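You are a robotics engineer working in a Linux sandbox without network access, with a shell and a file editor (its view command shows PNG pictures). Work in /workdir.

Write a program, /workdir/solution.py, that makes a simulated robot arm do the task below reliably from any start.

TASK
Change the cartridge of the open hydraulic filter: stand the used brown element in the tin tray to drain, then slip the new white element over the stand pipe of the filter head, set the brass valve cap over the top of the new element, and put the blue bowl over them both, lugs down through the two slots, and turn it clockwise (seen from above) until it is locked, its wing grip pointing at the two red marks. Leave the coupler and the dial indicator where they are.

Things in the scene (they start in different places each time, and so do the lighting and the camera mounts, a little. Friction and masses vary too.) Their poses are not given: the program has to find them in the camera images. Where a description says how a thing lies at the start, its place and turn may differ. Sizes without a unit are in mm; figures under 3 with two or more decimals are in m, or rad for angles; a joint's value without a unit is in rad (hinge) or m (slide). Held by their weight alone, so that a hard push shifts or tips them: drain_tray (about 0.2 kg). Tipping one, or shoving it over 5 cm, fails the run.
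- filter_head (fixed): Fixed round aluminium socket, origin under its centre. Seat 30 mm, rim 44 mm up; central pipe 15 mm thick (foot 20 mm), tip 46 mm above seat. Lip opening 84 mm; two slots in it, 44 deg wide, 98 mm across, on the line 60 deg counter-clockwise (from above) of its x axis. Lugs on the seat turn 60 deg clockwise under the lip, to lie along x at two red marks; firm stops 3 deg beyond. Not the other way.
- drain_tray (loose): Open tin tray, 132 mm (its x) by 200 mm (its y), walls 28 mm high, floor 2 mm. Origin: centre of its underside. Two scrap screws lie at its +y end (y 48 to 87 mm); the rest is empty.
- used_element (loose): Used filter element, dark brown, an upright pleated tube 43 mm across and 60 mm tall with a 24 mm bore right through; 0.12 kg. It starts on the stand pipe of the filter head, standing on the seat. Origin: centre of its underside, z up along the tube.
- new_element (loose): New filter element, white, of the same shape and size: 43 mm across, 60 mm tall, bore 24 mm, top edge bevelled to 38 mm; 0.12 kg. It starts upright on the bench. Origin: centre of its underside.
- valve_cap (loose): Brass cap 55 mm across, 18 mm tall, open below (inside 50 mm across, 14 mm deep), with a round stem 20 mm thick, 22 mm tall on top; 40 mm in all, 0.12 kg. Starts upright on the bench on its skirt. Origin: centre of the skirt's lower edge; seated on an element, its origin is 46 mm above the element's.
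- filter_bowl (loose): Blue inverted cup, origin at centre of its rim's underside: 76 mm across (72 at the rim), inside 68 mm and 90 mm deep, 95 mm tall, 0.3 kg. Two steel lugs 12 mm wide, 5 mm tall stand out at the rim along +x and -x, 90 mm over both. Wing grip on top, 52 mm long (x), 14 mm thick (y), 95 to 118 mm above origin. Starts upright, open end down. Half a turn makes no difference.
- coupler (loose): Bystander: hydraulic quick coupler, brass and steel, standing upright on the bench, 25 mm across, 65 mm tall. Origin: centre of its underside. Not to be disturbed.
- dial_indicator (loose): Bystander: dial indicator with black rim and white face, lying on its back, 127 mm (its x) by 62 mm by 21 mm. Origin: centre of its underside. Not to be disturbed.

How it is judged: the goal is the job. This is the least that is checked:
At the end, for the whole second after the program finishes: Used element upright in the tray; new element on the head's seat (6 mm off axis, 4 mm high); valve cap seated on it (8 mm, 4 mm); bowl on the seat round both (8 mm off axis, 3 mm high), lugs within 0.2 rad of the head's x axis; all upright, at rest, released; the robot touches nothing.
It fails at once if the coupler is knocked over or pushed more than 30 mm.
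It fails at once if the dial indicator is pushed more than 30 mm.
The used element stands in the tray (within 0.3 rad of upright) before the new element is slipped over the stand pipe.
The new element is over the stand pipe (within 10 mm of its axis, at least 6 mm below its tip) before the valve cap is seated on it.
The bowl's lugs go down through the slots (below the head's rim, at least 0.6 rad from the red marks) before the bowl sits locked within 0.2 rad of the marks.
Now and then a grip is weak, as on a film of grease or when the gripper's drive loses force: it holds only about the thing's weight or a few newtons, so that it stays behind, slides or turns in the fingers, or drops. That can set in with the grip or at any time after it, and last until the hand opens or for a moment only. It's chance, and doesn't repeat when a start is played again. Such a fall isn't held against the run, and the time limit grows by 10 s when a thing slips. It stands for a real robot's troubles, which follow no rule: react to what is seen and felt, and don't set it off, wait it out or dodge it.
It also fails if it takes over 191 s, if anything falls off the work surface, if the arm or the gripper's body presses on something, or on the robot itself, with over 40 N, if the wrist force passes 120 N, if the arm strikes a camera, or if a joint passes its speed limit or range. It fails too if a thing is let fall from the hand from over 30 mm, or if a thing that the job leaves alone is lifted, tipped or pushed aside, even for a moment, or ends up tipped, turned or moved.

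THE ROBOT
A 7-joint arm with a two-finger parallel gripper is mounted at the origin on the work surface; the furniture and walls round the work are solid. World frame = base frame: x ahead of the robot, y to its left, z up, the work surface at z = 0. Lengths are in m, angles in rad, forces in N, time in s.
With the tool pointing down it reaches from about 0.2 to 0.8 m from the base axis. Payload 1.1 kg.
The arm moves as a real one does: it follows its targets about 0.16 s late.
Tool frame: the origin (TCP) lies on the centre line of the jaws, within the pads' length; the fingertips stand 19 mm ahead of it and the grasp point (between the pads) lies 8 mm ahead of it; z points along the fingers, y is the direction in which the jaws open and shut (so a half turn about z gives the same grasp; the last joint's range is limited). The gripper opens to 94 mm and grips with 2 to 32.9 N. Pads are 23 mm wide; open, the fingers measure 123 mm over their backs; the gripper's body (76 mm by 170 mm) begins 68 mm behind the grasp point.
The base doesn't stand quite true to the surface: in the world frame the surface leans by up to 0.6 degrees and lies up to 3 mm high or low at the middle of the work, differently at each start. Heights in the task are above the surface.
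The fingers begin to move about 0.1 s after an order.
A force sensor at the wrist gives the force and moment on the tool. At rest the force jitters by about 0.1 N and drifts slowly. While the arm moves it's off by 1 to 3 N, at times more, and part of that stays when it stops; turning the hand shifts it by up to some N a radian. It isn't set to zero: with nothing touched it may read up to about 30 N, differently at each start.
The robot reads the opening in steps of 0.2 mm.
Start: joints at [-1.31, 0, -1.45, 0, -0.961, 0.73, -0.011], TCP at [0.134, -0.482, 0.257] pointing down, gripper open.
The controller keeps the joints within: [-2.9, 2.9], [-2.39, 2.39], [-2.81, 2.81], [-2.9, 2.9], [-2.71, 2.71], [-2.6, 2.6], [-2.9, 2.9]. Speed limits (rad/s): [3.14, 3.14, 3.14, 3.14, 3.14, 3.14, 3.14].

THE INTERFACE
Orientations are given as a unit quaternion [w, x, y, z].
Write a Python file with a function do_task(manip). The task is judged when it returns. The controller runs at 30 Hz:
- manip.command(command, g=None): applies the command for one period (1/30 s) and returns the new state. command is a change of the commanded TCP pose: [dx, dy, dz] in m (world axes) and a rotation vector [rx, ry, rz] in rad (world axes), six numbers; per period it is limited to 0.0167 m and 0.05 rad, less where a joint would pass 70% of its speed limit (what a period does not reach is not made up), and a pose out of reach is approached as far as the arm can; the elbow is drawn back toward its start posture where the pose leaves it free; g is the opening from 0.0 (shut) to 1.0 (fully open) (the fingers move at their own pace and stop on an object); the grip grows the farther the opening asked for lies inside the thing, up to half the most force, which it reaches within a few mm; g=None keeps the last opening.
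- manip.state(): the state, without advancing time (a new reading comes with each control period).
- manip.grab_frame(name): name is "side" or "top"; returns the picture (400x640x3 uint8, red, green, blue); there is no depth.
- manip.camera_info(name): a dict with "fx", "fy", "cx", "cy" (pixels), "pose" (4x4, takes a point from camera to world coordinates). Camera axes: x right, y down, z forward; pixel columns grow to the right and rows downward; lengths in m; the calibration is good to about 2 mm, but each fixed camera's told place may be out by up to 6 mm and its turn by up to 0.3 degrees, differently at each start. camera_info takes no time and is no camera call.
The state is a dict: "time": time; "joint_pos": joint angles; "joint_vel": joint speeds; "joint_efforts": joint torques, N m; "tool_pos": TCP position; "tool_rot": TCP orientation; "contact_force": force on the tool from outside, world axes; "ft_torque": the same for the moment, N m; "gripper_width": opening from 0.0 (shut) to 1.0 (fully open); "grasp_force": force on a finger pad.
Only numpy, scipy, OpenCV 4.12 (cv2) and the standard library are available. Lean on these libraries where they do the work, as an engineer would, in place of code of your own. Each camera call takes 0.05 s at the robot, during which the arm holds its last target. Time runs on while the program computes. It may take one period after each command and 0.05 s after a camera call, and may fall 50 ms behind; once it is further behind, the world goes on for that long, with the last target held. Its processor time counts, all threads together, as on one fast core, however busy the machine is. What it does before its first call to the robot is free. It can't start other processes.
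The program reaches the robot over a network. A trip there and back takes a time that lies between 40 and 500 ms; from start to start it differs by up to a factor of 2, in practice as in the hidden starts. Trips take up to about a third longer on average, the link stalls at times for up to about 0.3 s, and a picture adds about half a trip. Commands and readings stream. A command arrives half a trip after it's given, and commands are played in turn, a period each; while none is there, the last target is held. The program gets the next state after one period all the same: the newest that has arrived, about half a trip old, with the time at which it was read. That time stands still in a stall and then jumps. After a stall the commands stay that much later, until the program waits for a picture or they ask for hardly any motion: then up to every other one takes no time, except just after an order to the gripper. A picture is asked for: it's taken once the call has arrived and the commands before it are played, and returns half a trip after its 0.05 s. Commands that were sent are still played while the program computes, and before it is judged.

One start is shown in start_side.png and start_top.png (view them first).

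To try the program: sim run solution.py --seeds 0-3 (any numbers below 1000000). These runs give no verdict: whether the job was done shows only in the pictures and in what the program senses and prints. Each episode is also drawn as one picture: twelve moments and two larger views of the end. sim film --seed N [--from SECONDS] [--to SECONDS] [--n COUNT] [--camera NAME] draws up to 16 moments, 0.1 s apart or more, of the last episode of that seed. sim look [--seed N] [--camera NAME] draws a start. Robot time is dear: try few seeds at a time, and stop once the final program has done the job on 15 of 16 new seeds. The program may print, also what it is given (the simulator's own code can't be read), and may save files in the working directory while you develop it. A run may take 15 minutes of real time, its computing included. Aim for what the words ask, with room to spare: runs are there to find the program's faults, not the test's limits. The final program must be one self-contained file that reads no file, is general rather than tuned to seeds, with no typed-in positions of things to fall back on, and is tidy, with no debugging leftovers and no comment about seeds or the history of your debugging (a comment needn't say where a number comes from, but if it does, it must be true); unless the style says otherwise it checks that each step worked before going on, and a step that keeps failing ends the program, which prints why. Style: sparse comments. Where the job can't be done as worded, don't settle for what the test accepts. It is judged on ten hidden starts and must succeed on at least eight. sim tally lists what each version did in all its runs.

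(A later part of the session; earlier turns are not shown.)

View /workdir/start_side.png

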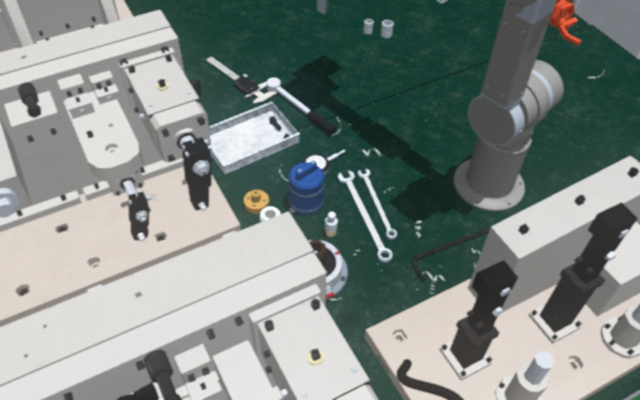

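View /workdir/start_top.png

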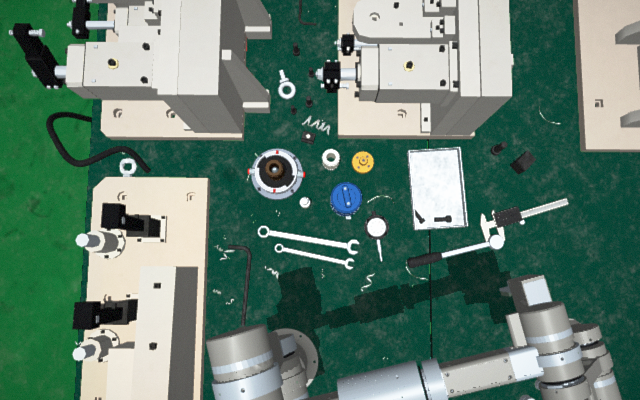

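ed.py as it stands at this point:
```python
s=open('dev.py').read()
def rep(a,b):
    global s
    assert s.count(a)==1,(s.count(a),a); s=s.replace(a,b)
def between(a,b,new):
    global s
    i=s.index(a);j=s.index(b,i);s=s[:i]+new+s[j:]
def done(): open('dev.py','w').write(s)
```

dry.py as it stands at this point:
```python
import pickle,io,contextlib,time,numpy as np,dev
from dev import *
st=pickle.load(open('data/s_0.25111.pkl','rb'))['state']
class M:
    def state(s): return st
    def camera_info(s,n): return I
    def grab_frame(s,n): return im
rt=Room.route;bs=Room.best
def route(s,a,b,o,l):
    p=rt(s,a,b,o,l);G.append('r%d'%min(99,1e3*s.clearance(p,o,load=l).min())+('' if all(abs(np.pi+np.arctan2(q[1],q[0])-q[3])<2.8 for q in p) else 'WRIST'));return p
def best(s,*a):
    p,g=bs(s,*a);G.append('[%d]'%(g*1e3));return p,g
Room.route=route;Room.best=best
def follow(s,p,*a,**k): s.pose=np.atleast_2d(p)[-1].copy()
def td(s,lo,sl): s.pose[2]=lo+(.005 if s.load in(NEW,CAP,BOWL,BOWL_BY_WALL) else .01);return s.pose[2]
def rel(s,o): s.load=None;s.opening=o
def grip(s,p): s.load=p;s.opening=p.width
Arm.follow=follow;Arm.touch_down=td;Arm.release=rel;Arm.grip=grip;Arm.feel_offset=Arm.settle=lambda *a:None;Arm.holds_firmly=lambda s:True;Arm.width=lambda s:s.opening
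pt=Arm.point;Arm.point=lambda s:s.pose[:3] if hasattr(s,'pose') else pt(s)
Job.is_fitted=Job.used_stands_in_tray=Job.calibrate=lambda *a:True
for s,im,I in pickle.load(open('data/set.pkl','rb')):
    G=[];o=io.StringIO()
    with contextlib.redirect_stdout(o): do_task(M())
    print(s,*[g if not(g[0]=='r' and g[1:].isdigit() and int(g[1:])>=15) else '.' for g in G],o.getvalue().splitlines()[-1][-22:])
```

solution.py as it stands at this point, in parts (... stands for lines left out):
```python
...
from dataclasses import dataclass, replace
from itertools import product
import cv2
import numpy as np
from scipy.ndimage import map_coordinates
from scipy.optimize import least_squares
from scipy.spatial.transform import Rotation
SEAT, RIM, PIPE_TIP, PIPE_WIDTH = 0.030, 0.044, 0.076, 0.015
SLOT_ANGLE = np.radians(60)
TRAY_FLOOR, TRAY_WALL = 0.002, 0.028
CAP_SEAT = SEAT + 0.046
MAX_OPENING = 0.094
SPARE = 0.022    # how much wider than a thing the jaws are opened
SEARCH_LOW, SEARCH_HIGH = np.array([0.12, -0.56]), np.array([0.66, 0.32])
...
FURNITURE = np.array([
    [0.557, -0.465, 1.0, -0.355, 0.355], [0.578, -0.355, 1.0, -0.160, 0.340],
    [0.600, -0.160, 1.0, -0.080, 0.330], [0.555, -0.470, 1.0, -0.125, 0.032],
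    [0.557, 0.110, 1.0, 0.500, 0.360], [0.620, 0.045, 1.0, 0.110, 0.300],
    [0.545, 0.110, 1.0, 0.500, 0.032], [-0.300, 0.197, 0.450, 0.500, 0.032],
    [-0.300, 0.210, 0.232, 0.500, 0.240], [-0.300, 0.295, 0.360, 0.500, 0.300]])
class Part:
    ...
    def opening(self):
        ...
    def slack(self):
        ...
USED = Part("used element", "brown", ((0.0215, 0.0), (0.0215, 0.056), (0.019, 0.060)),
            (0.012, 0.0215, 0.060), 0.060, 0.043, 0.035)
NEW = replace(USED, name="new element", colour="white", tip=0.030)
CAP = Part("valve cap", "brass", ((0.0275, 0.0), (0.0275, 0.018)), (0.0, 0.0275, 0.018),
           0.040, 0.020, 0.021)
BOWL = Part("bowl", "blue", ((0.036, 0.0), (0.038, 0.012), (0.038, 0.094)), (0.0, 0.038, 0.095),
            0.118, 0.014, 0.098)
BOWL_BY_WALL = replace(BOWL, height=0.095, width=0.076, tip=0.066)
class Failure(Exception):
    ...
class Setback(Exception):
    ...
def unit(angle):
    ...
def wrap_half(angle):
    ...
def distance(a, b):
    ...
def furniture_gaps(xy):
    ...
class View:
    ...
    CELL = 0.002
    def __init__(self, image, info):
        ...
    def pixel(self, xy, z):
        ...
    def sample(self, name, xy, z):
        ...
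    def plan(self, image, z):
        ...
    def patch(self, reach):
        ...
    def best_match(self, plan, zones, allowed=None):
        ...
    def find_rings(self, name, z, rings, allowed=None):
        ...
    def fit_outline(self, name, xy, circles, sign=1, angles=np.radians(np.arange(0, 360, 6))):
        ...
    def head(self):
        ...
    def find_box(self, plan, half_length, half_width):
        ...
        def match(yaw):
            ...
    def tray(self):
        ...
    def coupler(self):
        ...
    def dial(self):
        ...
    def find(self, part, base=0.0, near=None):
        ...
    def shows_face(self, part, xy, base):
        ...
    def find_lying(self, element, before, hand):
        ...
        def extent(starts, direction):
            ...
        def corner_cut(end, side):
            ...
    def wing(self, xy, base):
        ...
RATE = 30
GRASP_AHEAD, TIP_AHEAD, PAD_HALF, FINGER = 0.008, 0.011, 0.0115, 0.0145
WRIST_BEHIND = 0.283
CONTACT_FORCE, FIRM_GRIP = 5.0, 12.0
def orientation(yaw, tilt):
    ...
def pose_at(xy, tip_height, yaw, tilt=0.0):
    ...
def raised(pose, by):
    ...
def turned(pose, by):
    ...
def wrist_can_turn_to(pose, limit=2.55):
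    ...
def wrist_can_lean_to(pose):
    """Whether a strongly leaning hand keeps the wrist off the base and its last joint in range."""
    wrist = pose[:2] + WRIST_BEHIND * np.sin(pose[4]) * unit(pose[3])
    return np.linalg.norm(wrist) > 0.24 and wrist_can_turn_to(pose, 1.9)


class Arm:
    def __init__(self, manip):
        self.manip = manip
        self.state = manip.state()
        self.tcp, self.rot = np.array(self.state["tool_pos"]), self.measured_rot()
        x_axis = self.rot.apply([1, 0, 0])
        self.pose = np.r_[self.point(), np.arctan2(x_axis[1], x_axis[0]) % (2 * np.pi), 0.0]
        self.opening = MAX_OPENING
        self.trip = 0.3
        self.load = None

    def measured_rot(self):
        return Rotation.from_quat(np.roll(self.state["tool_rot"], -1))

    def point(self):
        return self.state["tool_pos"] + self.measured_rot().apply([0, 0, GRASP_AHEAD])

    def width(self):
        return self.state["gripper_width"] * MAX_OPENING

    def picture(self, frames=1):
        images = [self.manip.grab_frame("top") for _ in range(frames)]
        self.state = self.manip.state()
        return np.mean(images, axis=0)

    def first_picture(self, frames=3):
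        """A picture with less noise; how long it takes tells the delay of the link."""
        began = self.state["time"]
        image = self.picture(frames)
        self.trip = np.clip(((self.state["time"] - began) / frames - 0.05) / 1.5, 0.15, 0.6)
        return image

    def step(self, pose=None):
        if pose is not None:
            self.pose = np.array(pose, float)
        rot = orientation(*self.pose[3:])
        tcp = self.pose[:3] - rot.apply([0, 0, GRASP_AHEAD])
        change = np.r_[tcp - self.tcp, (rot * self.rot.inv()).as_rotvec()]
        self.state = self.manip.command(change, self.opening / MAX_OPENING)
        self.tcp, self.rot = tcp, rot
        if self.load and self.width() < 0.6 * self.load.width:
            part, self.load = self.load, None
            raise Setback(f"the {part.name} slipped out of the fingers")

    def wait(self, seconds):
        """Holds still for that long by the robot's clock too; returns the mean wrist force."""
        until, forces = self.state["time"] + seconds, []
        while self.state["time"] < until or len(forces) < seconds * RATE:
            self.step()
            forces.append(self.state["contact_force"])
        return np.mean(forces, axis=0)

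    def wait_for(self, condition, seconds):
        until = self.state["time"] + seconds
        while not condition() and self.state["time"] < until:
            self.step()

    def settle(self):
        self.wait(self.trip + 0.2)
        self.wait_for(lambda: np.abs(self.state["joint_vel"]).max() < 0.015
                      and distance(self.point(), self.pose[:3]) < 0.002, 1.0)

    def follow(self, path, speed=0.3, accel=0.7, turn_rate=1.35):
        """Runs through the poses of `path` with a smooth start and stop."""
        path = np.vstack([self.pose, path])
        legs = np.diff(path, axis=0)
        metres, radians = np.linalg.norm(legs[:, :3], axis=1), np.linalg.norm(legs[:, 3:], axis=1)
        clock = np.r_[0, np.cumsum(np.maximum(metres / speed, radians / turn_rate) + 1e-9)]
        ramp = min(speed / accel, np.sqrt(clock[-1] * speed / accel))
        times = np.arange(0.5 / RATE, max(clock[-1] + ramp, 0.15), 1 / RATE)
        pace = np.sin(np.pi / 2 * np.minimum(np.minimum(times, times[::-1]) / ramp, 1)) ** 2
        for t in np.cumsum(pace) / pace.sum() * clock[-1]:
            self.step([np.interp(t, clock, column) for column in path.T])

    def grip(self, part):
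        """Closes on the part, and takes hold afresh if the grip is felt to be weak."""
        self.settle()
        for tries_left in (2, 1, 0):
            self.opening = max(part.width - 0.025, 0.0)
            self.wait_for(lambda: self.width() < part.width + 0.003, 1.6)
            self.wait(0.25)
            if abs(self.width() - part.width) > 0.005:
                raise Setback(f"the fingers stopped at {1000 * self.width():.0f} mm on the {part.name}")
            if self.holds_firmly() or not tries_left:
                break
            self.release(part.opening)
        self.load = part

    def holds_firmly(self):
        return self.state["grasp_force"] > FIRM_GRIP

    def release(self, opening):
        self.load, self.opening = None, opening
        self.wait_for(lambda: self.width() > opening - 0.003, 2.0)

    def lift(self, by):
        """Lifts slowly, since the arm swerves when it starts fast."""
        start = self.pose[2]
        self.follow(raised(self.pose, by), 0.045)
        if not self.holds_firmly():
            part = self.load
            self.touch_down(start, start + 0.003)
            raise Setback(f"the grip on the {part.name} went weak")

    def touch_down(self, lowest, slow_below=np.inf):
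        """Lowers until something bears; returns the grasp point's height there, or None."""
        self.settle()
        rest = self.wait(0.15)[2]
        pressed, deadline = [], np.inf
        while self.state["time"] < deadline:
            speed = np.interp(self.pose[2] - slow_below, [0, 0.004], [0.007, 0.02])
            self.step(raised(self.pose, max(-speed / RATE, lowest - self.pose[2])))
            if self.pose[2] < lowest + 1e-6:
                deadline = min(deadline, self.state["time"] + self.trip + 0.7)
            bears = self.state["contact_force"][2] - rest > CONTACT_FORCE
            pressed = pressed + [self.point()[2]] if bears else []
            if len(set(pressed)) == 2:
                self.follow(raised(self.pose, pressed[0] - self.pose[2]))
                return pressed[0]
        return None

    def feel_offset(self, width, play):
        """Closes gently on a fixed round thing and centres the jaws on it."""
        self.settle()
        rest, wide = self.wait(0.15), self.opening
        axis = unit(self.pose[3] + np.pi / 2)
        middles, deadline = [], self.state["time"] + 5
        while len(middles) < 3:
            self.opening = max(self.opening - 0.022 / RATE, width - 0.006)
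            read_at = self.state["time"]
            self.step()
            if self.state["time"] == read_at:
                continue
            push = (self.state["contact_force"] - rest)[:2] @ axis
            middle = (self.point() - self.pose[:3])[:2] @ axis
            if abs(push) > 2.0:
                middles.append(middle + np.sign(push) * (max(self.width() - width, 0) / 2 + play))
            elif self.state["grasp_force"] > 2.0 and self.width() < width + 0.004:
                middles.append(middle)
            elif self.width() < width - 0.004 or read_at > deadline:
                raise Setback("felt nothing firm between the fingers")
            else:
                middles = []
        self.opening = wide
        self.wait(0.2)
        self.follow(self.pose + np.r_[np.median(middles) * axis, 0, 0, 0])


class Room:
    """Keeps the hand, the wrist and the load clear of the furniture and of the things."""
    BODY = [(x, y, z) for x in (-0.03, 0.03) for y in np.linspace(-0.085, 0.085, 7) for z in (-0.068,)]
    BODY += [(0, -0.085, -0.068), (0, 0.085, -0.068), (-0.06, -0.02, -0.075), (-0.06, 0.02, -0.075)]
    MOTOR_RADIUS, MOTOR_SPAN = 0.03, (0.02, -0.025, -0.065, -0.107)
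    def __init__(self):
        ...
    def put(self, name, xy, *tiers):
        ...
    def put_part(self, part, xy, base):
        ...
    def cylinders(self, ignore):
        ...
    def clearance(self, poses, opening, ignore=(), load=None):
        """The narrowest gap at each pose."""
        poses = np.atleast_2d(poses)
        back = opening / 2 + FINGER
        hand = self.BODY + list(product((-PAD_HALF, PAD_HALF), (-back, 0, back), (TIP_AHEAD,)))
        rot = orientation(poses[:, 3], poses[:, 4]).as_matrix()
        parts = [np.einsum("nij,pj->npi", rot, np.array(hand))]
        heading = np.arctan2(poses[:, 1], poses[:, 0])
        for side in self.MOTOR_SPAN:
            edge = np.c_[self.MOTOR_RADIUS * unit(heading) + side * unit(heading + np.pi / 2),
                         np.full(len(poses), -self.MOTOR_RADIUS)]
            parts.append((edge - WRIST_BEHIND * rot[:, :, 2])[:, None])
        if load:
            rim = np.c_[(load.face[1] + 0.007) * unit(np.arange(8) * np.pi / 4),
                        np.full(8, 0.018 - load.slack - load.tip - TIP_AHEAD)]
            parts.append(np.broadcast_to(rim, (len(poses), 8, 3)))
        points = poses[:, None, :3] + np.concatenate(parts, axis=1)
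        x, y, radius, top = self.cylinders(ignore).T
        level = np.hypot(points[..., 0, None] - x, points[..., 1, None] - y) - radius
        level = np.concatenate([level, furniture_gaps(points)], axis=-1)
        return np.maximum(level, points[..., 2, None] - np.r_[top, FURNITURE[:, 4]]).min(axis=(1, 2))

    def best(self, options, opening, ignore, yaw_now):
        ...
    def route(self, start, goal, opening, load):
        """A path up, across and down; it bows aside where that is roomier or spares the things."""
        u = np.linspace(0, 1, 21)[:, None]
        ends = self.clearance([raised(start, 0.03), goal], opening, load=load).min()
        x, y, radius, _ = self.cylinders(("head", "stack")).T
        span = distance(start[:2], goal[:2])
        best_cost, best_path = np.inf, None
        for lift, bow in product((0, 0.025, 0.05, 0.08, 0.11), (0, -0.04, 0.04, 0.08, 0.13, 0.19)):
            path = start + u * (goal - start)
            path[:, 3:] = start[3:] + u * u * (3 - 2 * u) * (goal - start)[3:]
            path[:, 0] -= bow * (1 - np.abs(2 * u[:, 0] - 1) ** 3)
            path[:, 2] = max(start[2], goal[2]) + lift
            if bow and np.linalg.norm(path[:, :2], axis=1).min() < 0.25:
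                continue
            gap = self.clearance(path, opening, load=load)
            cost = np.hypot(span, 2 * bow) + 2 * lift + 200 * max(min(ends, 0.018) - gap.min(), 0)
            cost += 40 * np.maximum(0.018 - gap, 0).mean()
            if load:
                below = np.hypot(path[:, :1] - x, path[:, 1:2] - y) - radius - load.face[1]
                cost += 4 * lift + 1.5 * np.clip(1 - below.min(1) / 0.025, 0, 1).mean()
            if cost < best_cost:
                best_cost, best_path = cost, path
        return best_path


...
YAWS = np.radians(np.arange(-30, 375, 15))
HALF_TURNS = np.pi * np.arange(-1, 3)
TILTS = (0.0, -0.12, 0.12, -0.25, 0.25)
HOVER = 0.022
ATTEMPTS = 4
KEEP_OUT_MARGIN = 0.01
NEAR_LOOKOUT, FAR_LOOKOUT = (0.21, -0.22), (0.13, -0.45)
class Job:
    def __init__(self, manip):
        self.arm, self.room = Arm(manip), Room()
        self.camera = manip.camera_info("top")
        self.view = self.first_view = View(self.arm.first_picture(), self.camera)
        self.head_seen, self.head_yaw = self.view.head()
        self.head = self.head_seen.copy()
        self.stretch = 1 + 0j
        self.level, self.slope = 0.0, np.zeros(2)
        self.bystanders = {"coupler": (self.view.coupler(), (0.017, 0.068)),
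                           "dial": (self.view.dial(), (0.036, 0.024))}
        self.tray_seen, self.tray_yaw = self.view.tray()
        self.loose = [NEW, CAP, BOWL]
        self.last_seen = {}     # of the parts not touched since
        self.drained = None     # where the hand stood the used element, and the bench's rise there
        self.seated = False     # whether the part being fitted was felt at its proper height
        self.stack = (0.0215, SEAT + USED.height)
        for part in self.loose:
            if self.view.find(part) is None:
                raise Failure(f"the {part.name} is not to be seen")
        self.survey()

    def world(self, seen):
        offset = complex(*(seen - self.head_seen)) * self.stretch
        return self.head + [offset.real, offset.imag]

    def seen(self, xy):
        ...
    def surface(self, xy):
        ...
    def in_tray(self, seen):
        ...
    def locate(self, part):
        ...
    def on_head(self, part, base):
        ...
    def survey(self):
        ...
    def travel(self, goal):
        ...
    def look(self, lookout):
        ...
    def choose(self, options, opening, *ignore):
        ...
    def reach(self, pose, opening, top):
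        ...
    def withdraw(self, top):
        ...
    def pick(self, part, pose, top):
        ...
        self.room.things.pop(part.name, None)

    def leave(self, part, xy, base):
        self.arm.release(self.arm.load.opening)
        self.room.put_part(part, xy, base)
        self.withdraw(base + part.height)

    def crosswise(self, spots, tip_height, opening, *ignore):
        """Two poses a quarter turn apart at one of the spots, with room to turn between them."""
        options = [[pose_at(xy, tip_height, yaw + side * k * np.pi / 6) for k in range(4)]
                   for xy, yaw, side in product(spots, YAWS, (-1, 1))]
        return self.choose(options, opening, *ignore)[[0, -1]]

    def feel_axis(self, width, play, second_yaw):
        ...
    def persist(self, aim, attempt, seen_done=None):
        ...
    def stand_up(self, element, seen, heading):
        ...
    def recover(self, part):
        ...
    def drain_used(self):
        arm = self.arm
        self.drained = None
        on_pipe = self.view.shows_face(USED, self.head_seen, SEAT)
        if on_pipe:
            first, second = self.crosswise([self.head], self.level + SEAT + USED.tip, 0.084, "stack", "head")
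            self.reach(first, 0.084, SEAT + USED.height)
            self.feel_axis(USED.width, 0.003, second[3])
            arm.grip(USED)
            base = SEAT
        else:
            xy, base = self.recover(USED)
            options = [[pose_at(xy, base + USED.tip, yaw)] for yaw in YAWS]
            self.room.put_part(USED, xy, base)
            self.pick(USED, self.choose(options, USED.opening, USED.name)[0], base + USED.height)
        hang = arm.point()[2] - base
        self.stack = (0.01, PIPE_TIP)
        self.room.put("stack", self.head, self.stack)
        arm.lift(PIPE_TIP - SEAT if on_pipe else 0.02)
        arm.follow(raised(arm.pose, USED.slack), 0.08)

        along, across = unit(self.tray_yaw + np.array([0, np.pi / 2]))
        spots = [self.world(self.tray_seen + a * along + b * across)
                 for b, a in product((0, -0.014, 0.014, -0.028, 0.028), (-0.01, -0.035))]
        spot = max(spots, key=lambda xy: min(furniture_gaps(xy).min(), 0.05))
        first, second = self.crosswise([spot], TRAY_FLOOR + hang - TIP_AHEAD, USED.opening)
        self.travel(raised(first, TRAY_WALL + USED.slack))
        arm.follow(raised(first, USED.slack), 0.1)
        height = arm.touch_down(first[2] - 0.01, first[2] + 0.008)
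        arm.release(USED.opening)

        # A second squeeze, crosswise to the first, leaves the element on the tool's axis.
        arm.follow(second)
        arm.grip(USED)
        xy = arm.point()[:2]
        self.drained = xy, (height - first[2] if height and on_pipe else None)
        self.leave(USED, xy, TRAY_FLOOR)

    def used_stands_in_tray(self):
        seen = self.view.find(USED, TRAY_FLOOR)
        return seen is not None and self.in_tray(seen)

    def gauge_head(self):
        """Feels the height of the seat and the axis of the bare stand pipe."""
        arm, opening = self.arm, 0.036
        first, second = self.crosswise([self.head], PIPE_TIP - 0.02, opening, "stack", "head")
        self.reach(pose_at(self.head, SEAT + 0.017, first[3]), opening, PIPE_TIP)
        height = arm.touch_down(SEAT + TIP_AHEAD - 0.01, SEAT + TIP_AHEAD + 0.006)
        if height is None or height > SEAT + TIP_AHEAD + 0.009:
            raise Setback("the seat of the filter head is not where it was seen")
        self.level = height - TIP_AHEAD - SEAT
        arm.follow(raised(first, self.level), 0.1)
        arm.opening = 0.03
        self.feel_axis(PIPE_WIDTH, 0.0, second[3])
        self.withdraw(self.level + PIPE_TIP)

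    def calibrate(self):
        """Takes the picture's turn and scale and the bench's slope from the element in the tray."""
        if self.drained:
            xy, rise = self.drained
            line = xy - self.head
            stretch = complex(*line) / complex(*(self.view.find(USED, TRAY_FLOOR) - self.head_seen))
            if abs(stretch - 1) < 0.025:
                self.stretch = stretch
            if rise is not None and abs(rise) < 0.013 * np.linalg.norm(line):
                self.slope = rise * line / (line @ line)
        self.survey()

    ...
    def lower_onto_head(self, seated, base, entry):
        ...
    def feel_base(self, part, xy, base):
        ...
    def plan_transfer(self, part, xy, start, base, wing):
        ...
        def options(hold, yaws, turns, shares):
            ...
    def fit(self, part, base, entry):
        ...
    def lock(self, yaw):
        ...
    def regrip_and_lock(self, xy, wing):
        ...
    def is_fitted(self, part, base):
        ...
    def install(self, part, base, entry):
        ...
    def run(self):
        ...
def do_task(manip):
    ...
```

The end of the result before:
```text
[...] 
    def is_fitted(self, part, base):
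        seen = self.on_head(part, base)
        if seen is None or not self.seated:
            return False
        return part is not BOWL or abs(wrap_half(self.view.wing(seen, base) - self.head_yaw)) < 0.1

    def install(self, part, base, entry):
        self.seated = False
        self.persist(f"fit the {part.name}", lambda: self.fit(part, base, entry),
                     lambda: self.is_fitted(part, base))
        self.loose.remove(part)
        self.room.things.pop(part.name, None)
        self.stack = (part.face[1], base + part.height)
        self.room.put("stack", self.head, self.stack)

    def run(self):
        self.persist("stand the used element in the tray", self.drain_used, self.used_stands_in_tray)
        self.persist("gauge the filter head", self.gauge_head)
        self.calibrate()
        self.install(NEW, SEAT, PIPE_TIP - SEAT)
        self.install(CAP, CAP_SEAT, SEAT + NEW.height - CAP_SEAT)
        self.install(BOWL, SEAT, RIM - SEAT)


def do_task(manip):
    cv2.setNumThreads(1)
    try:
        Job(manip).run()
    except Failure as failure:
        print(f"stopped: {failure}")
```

```bash
cd /workdir; python3 - <<'E'
from ed import *
rep('def crosswise(self, spots,','def crosswise(self, xy,')
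rep('apart at one of the spots, with','apart, with')
rep('for xy, yaw, side in product(spots, YAWS, (-1, 1))','for yaw, side in product(YAWS, (-1, 1))')
rep('crosswise([self.head], self.level + SEAT','crosswise(self.head, SEAT');rep('crosswise([self.head], PIPE','crosswise(self.head, PIPE');rep('crosswise([spot]','crosswise(spot')
rep('slow_below=np.inf','slow_below')
between('    BODY = [','    MOTOR_RADIUS,','''    BODY = list(product((-0.03, 0.03), np.linspace(-0.085, 0.085, 7), (-0.068,)))
    BODY += [(0, -0.085, -0.068), (0, 0.085, -0.068)]
    BRACKET = [(-0.06, -0.02, -0.075), (-0.06, 0.02, -0.075)]
    GAP = 0.018
''')
rep('hand = self.BODY + list(product((-PAD_HALF, PAD_HALF), (-back, 0, back), (TIP_AHEAD,)))','tips = list(product((-PAD_HALF, PAD_HALF), (-back, 0, back), (TIP_AHEAD,)))')
rep('np.array(hand))','np.array(self.BODY + self.BRACKET + tips))')
rep('np.full(8, 0.018 -','np.full(8, self.GAP -');rep('min(ends, 0.018)','min(ends, self.GAP)');rep('np.maximum(0.018 - gap','np.maximum(self.GAP - gap')
rep('''(line @ line)
        self.survey()''','''(line @ line)
        self.room.put_part(USED, self.world(seen), TRAY_FLOOR)
        self.survey()''')
rep('''        if self.drained:
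''','''        seen = self.view.find(USED, TRAY_FLOOR)
        if self.drained:
''')
rep('complex(*(self.view.find(USED, TRAY_FLOOR) - self.head_seen))','complex(*(seen - self.head_seen))')
rep('self.stretch = 1 + 0j','self.stretch = 1 + 0j   # turn and scale from the picture to the world, about the head')
done()
E
grep -v '# DBG' dev.py > solution.py; python3 dry.py | grep -vc done; sim run solution.py --seeds 100-107 | tee f1.txt
```

```text
0
seed 100: ran (97.93 s, 0.91 s of it while the program computed)
  peaks (forces smoothed over 0.04 s; joint_speed as a share of its limit): {'wrist_N': 15.66, 'joint_speed': 0.43}
  printed:
    31 s: stand the used element in the tray: done
    43 s: gauge the filter head: done
    62 s: fit the new element: done
    76 s: fit the valve cap: done
    96 s: fit the bowl: done
seed 101: ran (95.97 s, 0.92 s of it while the program computed)
  peaks (forces smoothed over 0.04 s; joint_speed as a share of its limit): {'wrist_N': 19.85, 'joint_speed': 0.55}
  printed:
    32 s: stand the used element in the tray: done
    44 s: gauge the filter head: done
    59 s: fit the new element: done
    74 s: fit the valve cap: done
    94 s: fit the bowl: done
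seed 102: ran (96.59 s, 0.94 s of it while the program computed)
  peaks (forces smoothed over 0.04 s; joint_speed as a share of its limit): {'wrist_N': 20.99, 'joint_speed': 0.51}
  printed:
    30 s: stand the used element in the tray: done
    43 s: gauge the filter head: done
    59 s: fit the new element: done
    73 s: fit the valve cap: done
    95 s: fit the bowl: done
seed 103: ran (97.31 s, 0.91 s of it while the program computed)
  peaks (forces smoothed over 0.04 s; joint_speed as a share of its limit): {'wrist_N': 21.28, 'joint_speed': 0.54}
  printed:
    31 s: stand the used element in the tray: done
    44 s: gauge the filter head: done
    62 s: fit the new element: done
    75 s: fit the valve cap: done
    96 s: fit the bowl: done
seed 104: ran (94.47 s, 0.88 s of it while the program computed)
  peaks (forces smoothed over 0.04 s; joint_speed as a share of its limit): {'wrist_N': 16.9, 'joint_speed': 0.58}
  printed:
    30 s: stand the used element in the tray: done
    42 s: gauge the filter head: done
    60 s: fit the new element: done
    74 s: fit the valve cap: done
    93 s: fit the bowl: done
seed 105: ran (96.82 s, 0.88 s of it while the program computed)
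  peaks (forces smoothed over 0.04 s; joint_speed as a share of its limit): {'wrist_N': 23.53, 'joint_speed': 0.56}
  printed:
    31 s: stand the used element in the tray: done
    43 s: gauge the filter head: done
    61 s: fit the new element: done
    75 s: fit the valve cap: done
    95 s: fit the bowl: done
seed 106: ran (93.84 s, 0.82 s of it while the program computed)
  peaks (forces smoothed over 0.04 s; joint_speed as a share of its limit): {'wrist_N': 19.77, 'joint_speed': 0.43}
  printed:
    31 s: stand the used element in the tray: done
    43 s: gauge the filter head: done
    57 s: fit the new element: done
    73 s: fit the valve cap: done
    92 s: fit the bowl: done
seed 107: ran (91.01 s, 0.86 s of it while the program computed)
  peaks (forces smoothed over 0.04 s; joint_speed as a share of its limit): {'wrist_N': 17.82, 'joint_speed': 0.55}
  printed:
    29 s: stand the used element in the tray: done
    41 s: gauge the filter head: done
    57 s: fit the new element: done
    71 s: fit the valve cap: done
    90 s: fit the bowl: done
seed 100 drawn, picture: /workdir/pics/film_47_100.png
seed 101 drawn, picture: /workdir/pics/film_47_101.png
seed 102 drawn, picture: /workdir/pics/film_47_102.png
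seed 103 drawn, picture: /workdir/pics/film_47_103.png
seed 104 drawn, picture: /workdir/pics/film_47_104.png
seed 105 drawn, picture: /workdir/pics/film_47_105.png
seed 106 drawn, picture: /workdir/pics/film_47_106.png
seed 107 drawn, picture: /workdir/pics/film_47_107.png
8 run
Traceback (most recent call last):
  File "/workdir/dry.py", line 23, in <module>
    with contextlib.redirect_stdout(o): do_task(M())
                                        ~~~~~~~^^^^^
  File "/workdir/dev.py", line 929, in do_task
    Job(manip).run()
    ~~~~~~~~~~~~~~^^
  File "/workdir/dev.py", line 918, in run
    self.persist("stand the used element in the tray", self.drain_used, self.used_stands_in_tray)
    ~~~~~~~~~~~~^^^^^^^^^^^^^^^^^^^^^^^^^^^^^^^^^^^^^^^^^^^^^^^^^^^^^^^^^^^^^^^^^^^^^^^^^^^^^^^^^
  File "/workdir/dev.py", line 687, in persist
    self.look(NEAR_LOOKOUT if done else FAR_LOOKOUT)
    ~~~~~~~~~^^^^^^^^^^^^^^^^^^^^^^^^^^^^^^^^^^^^^^^
  File "/workdir/dev.py", line 627, in look
    self.arm.wait(0.15)
    ~~~~~~~~~~~~~^^^^^^
  File "/workdir/dev.py", line 361, in wait
    self.step()
    ~~~~~~~~~^^
  File "/workdir/dev.py", line 351, in step
    self.state = self.manip.command(change, self.opening / MAX_OPENING)
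                 ^^^^^^^^^^^^^^^^^^
AttributeError: 'M' object has no attribute 'command'
```

```bash
cd /workdir; sim run solution.py --seeds 108-115 > f2.txt; grep -v "tray: done\|head: done\|element: done\|cap: done\|printed\|drawn" f2.txt; sim tally; python3 - <<'E'
import cv2,re,numpy as np
fs=re.findall(r'picture: (\S+)',open('f1.txt').read()+open('f2.txt').read())
ims=[]
for f in fs:
    im=cv2.imread(f);o=cv2.resize(np.hstack([im[780:960,130:510],im[740:960,740:1000][::1][:180]*0+cv2.resize(im[740:1100,700:1060],(260,180))]),None,fx=1.5,fy=1.5,interpolation=cv2.INTER_CUBIC)
    cv2.putText(o,f[-7:-4],(5,22),0,.7,(0,0,255),2);ims.append(o)
cv2.imwrite('a.png',np.vstack([np.hstack(ims[i:i+2]) for i in range(0,len(ims),2)]))
E
```

View /workdir/a.png

```text
seed 108: ran (103.32 s, 0.99 s of it while the program computed)
  peaks (forces smoothed over 0.04 s; joint_speed as a share of its limit): {'wrist_N': 19.13, 'joint_speed': 0.62}
    102 s: fit the bowl: done
seed 109: ran (107.23 s, 0.98 s of it while the program computed)
  peaks (forces smoothed over 0.04 s; joint_speed as a share of its limit): {'wrist_N': 18.77, 'joint_speed': 0.66}
    106 s: fit the bowl: done
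seed 110: ran (91.69 s, 0.88 s of it while the program computed)
  peaks (forces smoothed over 0.04 s; joint_speed as a share of its limit): {'wrist_N': 16.5, 'joint_speed': 0.43}
    90 s: fit the bowl: done
seed 111: ran (96.03 s, 0.92 s of it while the program computed)
  peaks (forces smoothed over 0.04 s; joint_speed as a share of its limit): {'wrist_N': 17.93, 'joint_speed': 0.63}
    95 s: fit the bowl: done
seed 112: ran (97.14 s, 0.84 s of it while the program computed)
  peaks (forces smoothed over 0.04 s; joint_speed as a share of its limit): {'wrist_N': 23.1, 'joint_speed': 0.43}
    96 s: fit the bowl: done
seed 113: ran (93.81 s, 0.88 s of it while the program computed)
  peaks (forces smoothed over 0.04 s; joint_speed as a share of its limit): {'wrist_N': 13.95, 'joint_speed': 0.43}
    92 s: fit the bowl: done
seed 114: ran (107.17 s, 1.05 s of it while the program computed)
  peaks (forces smoothed over 0.04 s; joint_speed as a share of its limit): {'wrist_N': 18.91, 'joint_speed': 0.43}
    51 s: the grip on the new element went weak
    106 s: fit the bowl: done
seed 115: ran (96.73 s, 0.91 s of it while the program computed)
  peaks (forces smoothed over 0.04 s; joint_speed as a share of its limit): {'wrist_N': 19.91, 'joint_speed': 0.46}
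    95 s: fit the bowl: done
8 run
version 1, grab.py: 8 runs, on seeds 0-7; peak wrist force 0 N, highest fall 0 mm, largest shift of a thing to be left alone 0 mm
version 2, probe.py: 1 runs, on seeds 5; peak wrist force 1 N, highest fall 0 mm, largest shift of a thing to be left alone 0 mm
version 3, t.py: 2 runs, on seeds 0-1; peak wrist force 2 N, highest fall 0 mm, largest shift of a thing to be left alone 0 mm
version 4, t.py: 1 runs, on seeds 0; peak wrist force 19 N, highest fall 0 mm, largest shift of a thing to be left alone 0 mm
version 5, t.py: 3 runs, on seeds 0-2; peak wrist force 21 N, highest fall 0 mm, largest shift of a thing to be left alone 0 mm
version 6, t.py: 8 runs, on seeds 3-10; peak wrist force 33 N, highest fall 0 mm, largest shift of a thing to be left alone 0 mm
version 7, t.py: 8 runs, on seeds 5-6,14,18,31,35,39,44; peak wrist force 30 N, highest fall 0 mm, largest shift of a thing to be left alone 0 mm
version 8, t.py: 3 runs, on seeds 1,9,12; peak wrist force 21 N, highest fall 82 mm, largest shift of a thing to be left alone 6 mm
version 9, t.py: 3 runs, on seeds 1,9,12; peak wrist force 50 N, highest fall 95 mm, largest shift of a thing to be left alone 56 mm
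version 10, t.py: 1 runs, on seeds 3; peak wrist force 57 N, highest fall 17 mm, largest shift of a thing to be left alone 0 mm
version 11, t.py: 1 runs, on seeds 12; peak wrist force 20 N, highest fall 72 mm, largest shift of a thing to be left alone 0 mm
version 12, solution.py as it stands: 16 runs, on seeds 100-115; peak wrist force 24 N, highest fall 0 mm, largest shift of a thing to be left alone 0 mm
```

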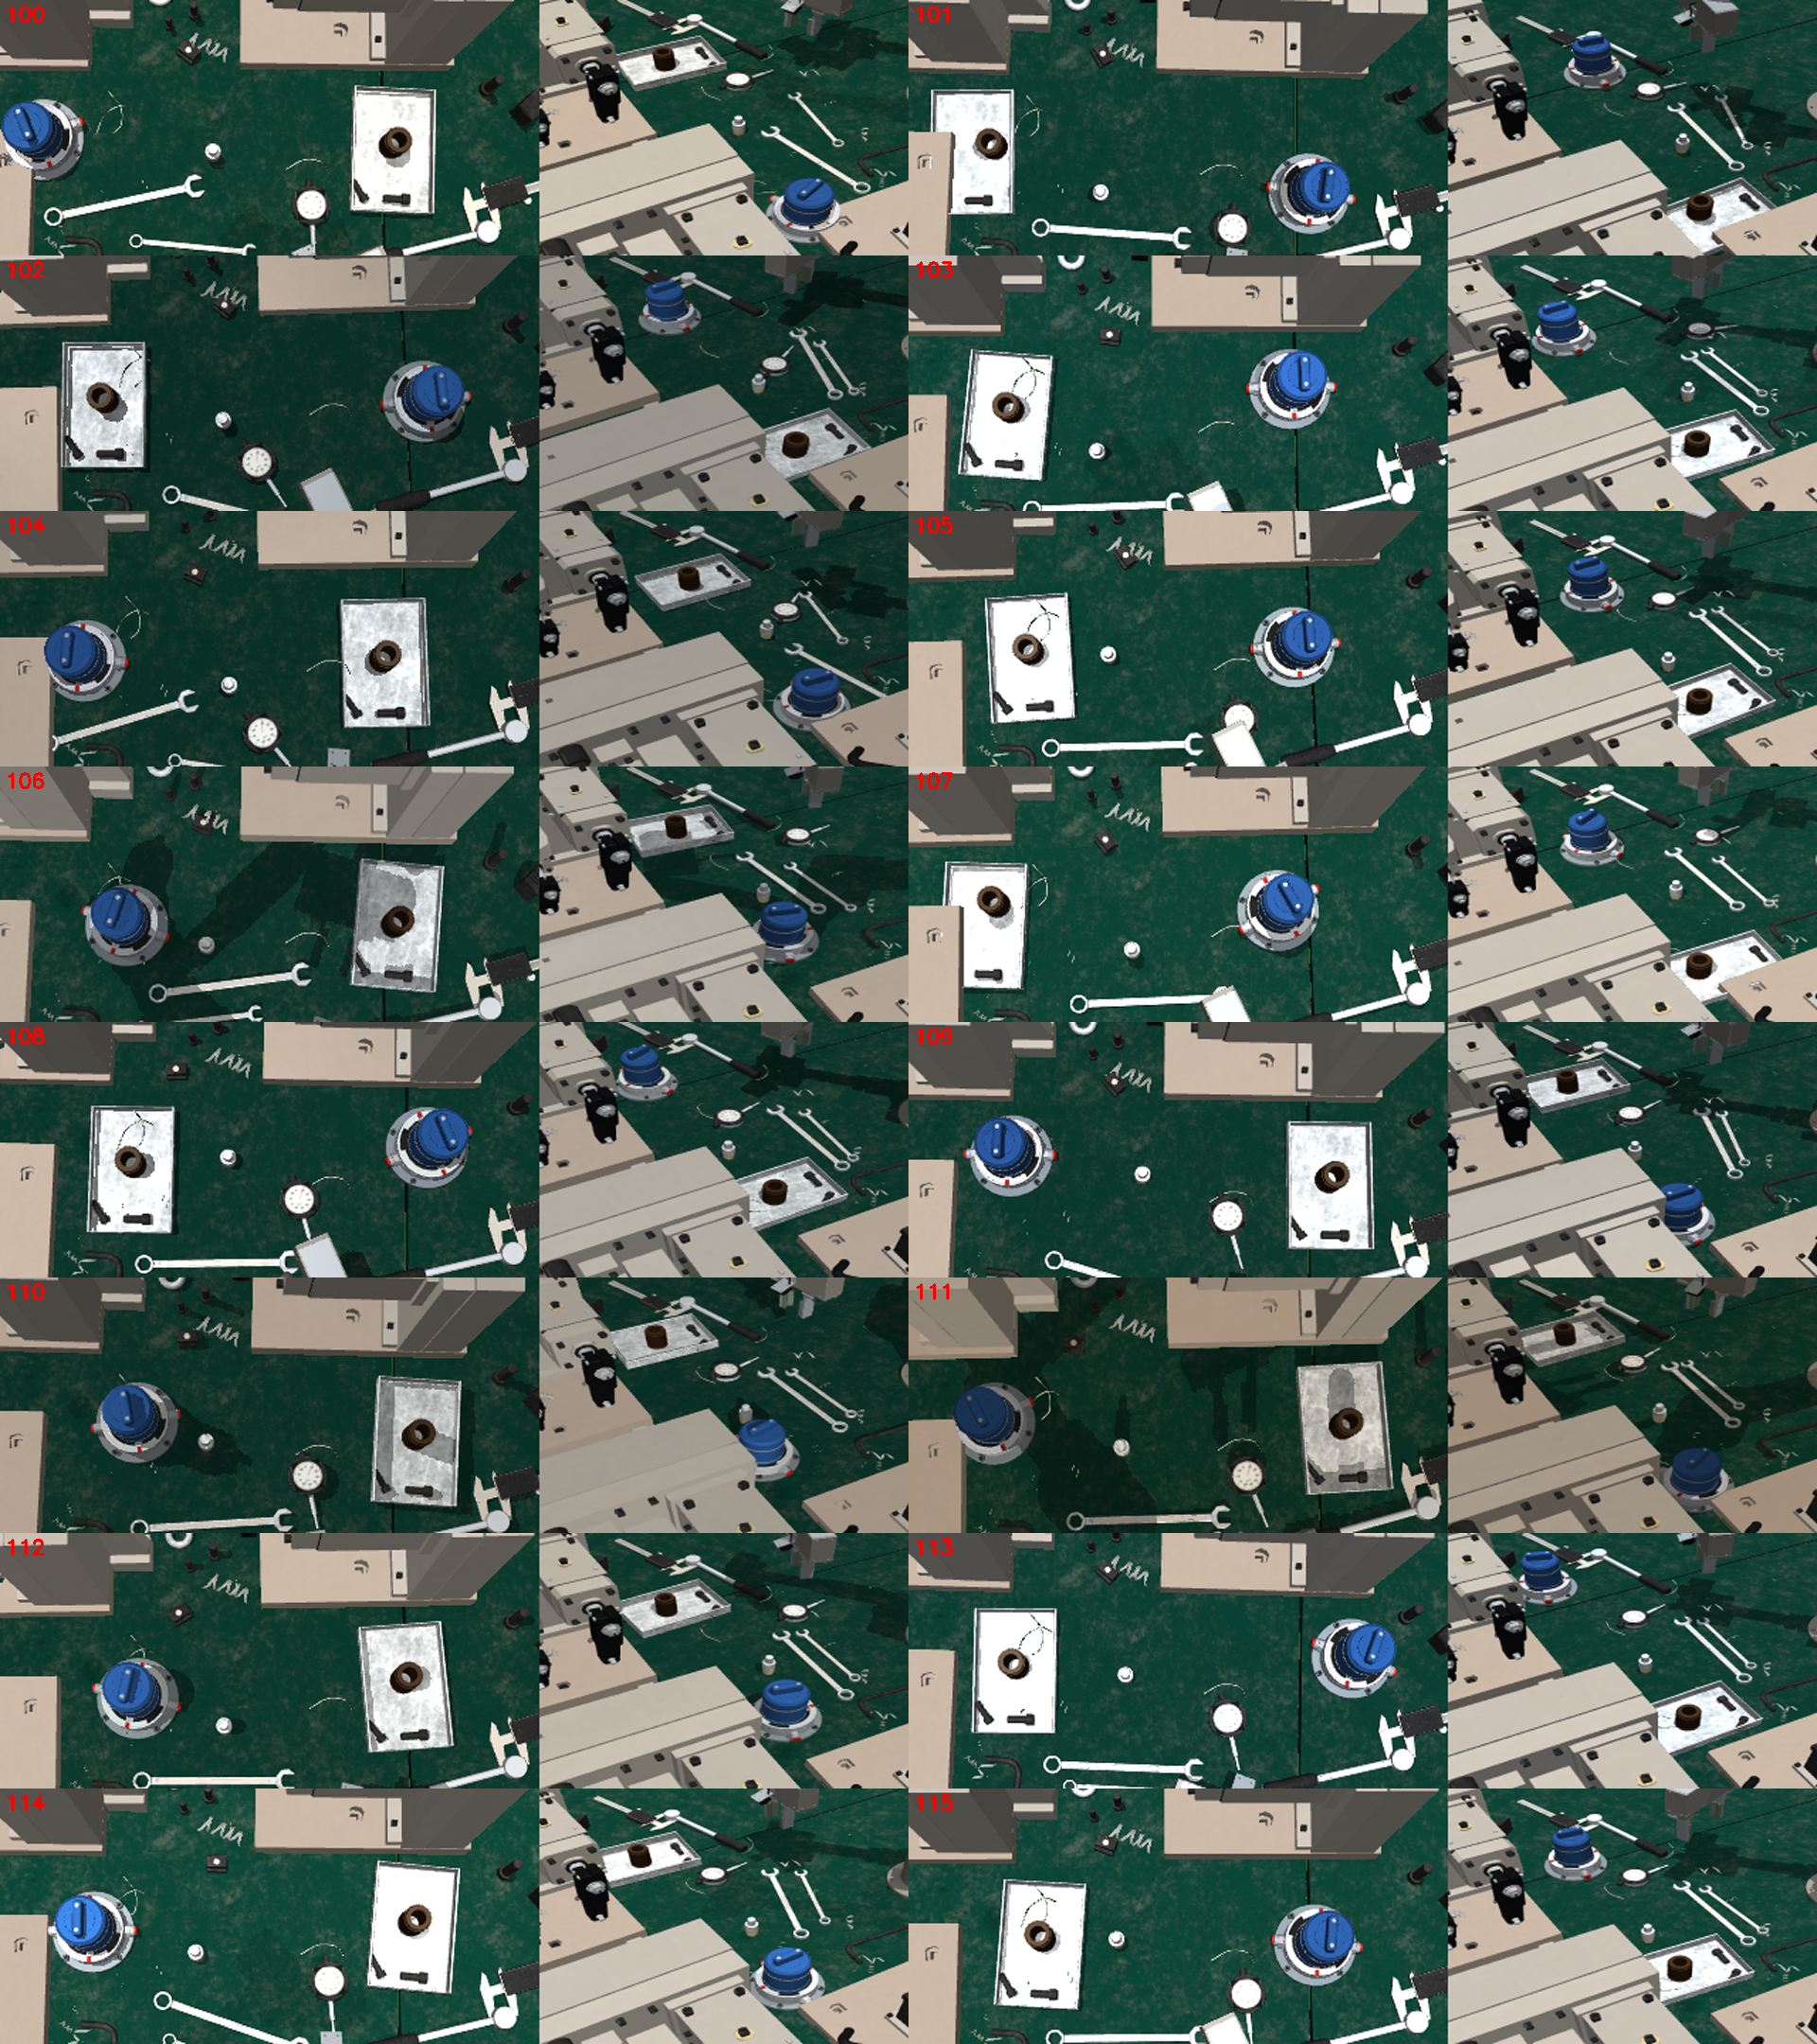

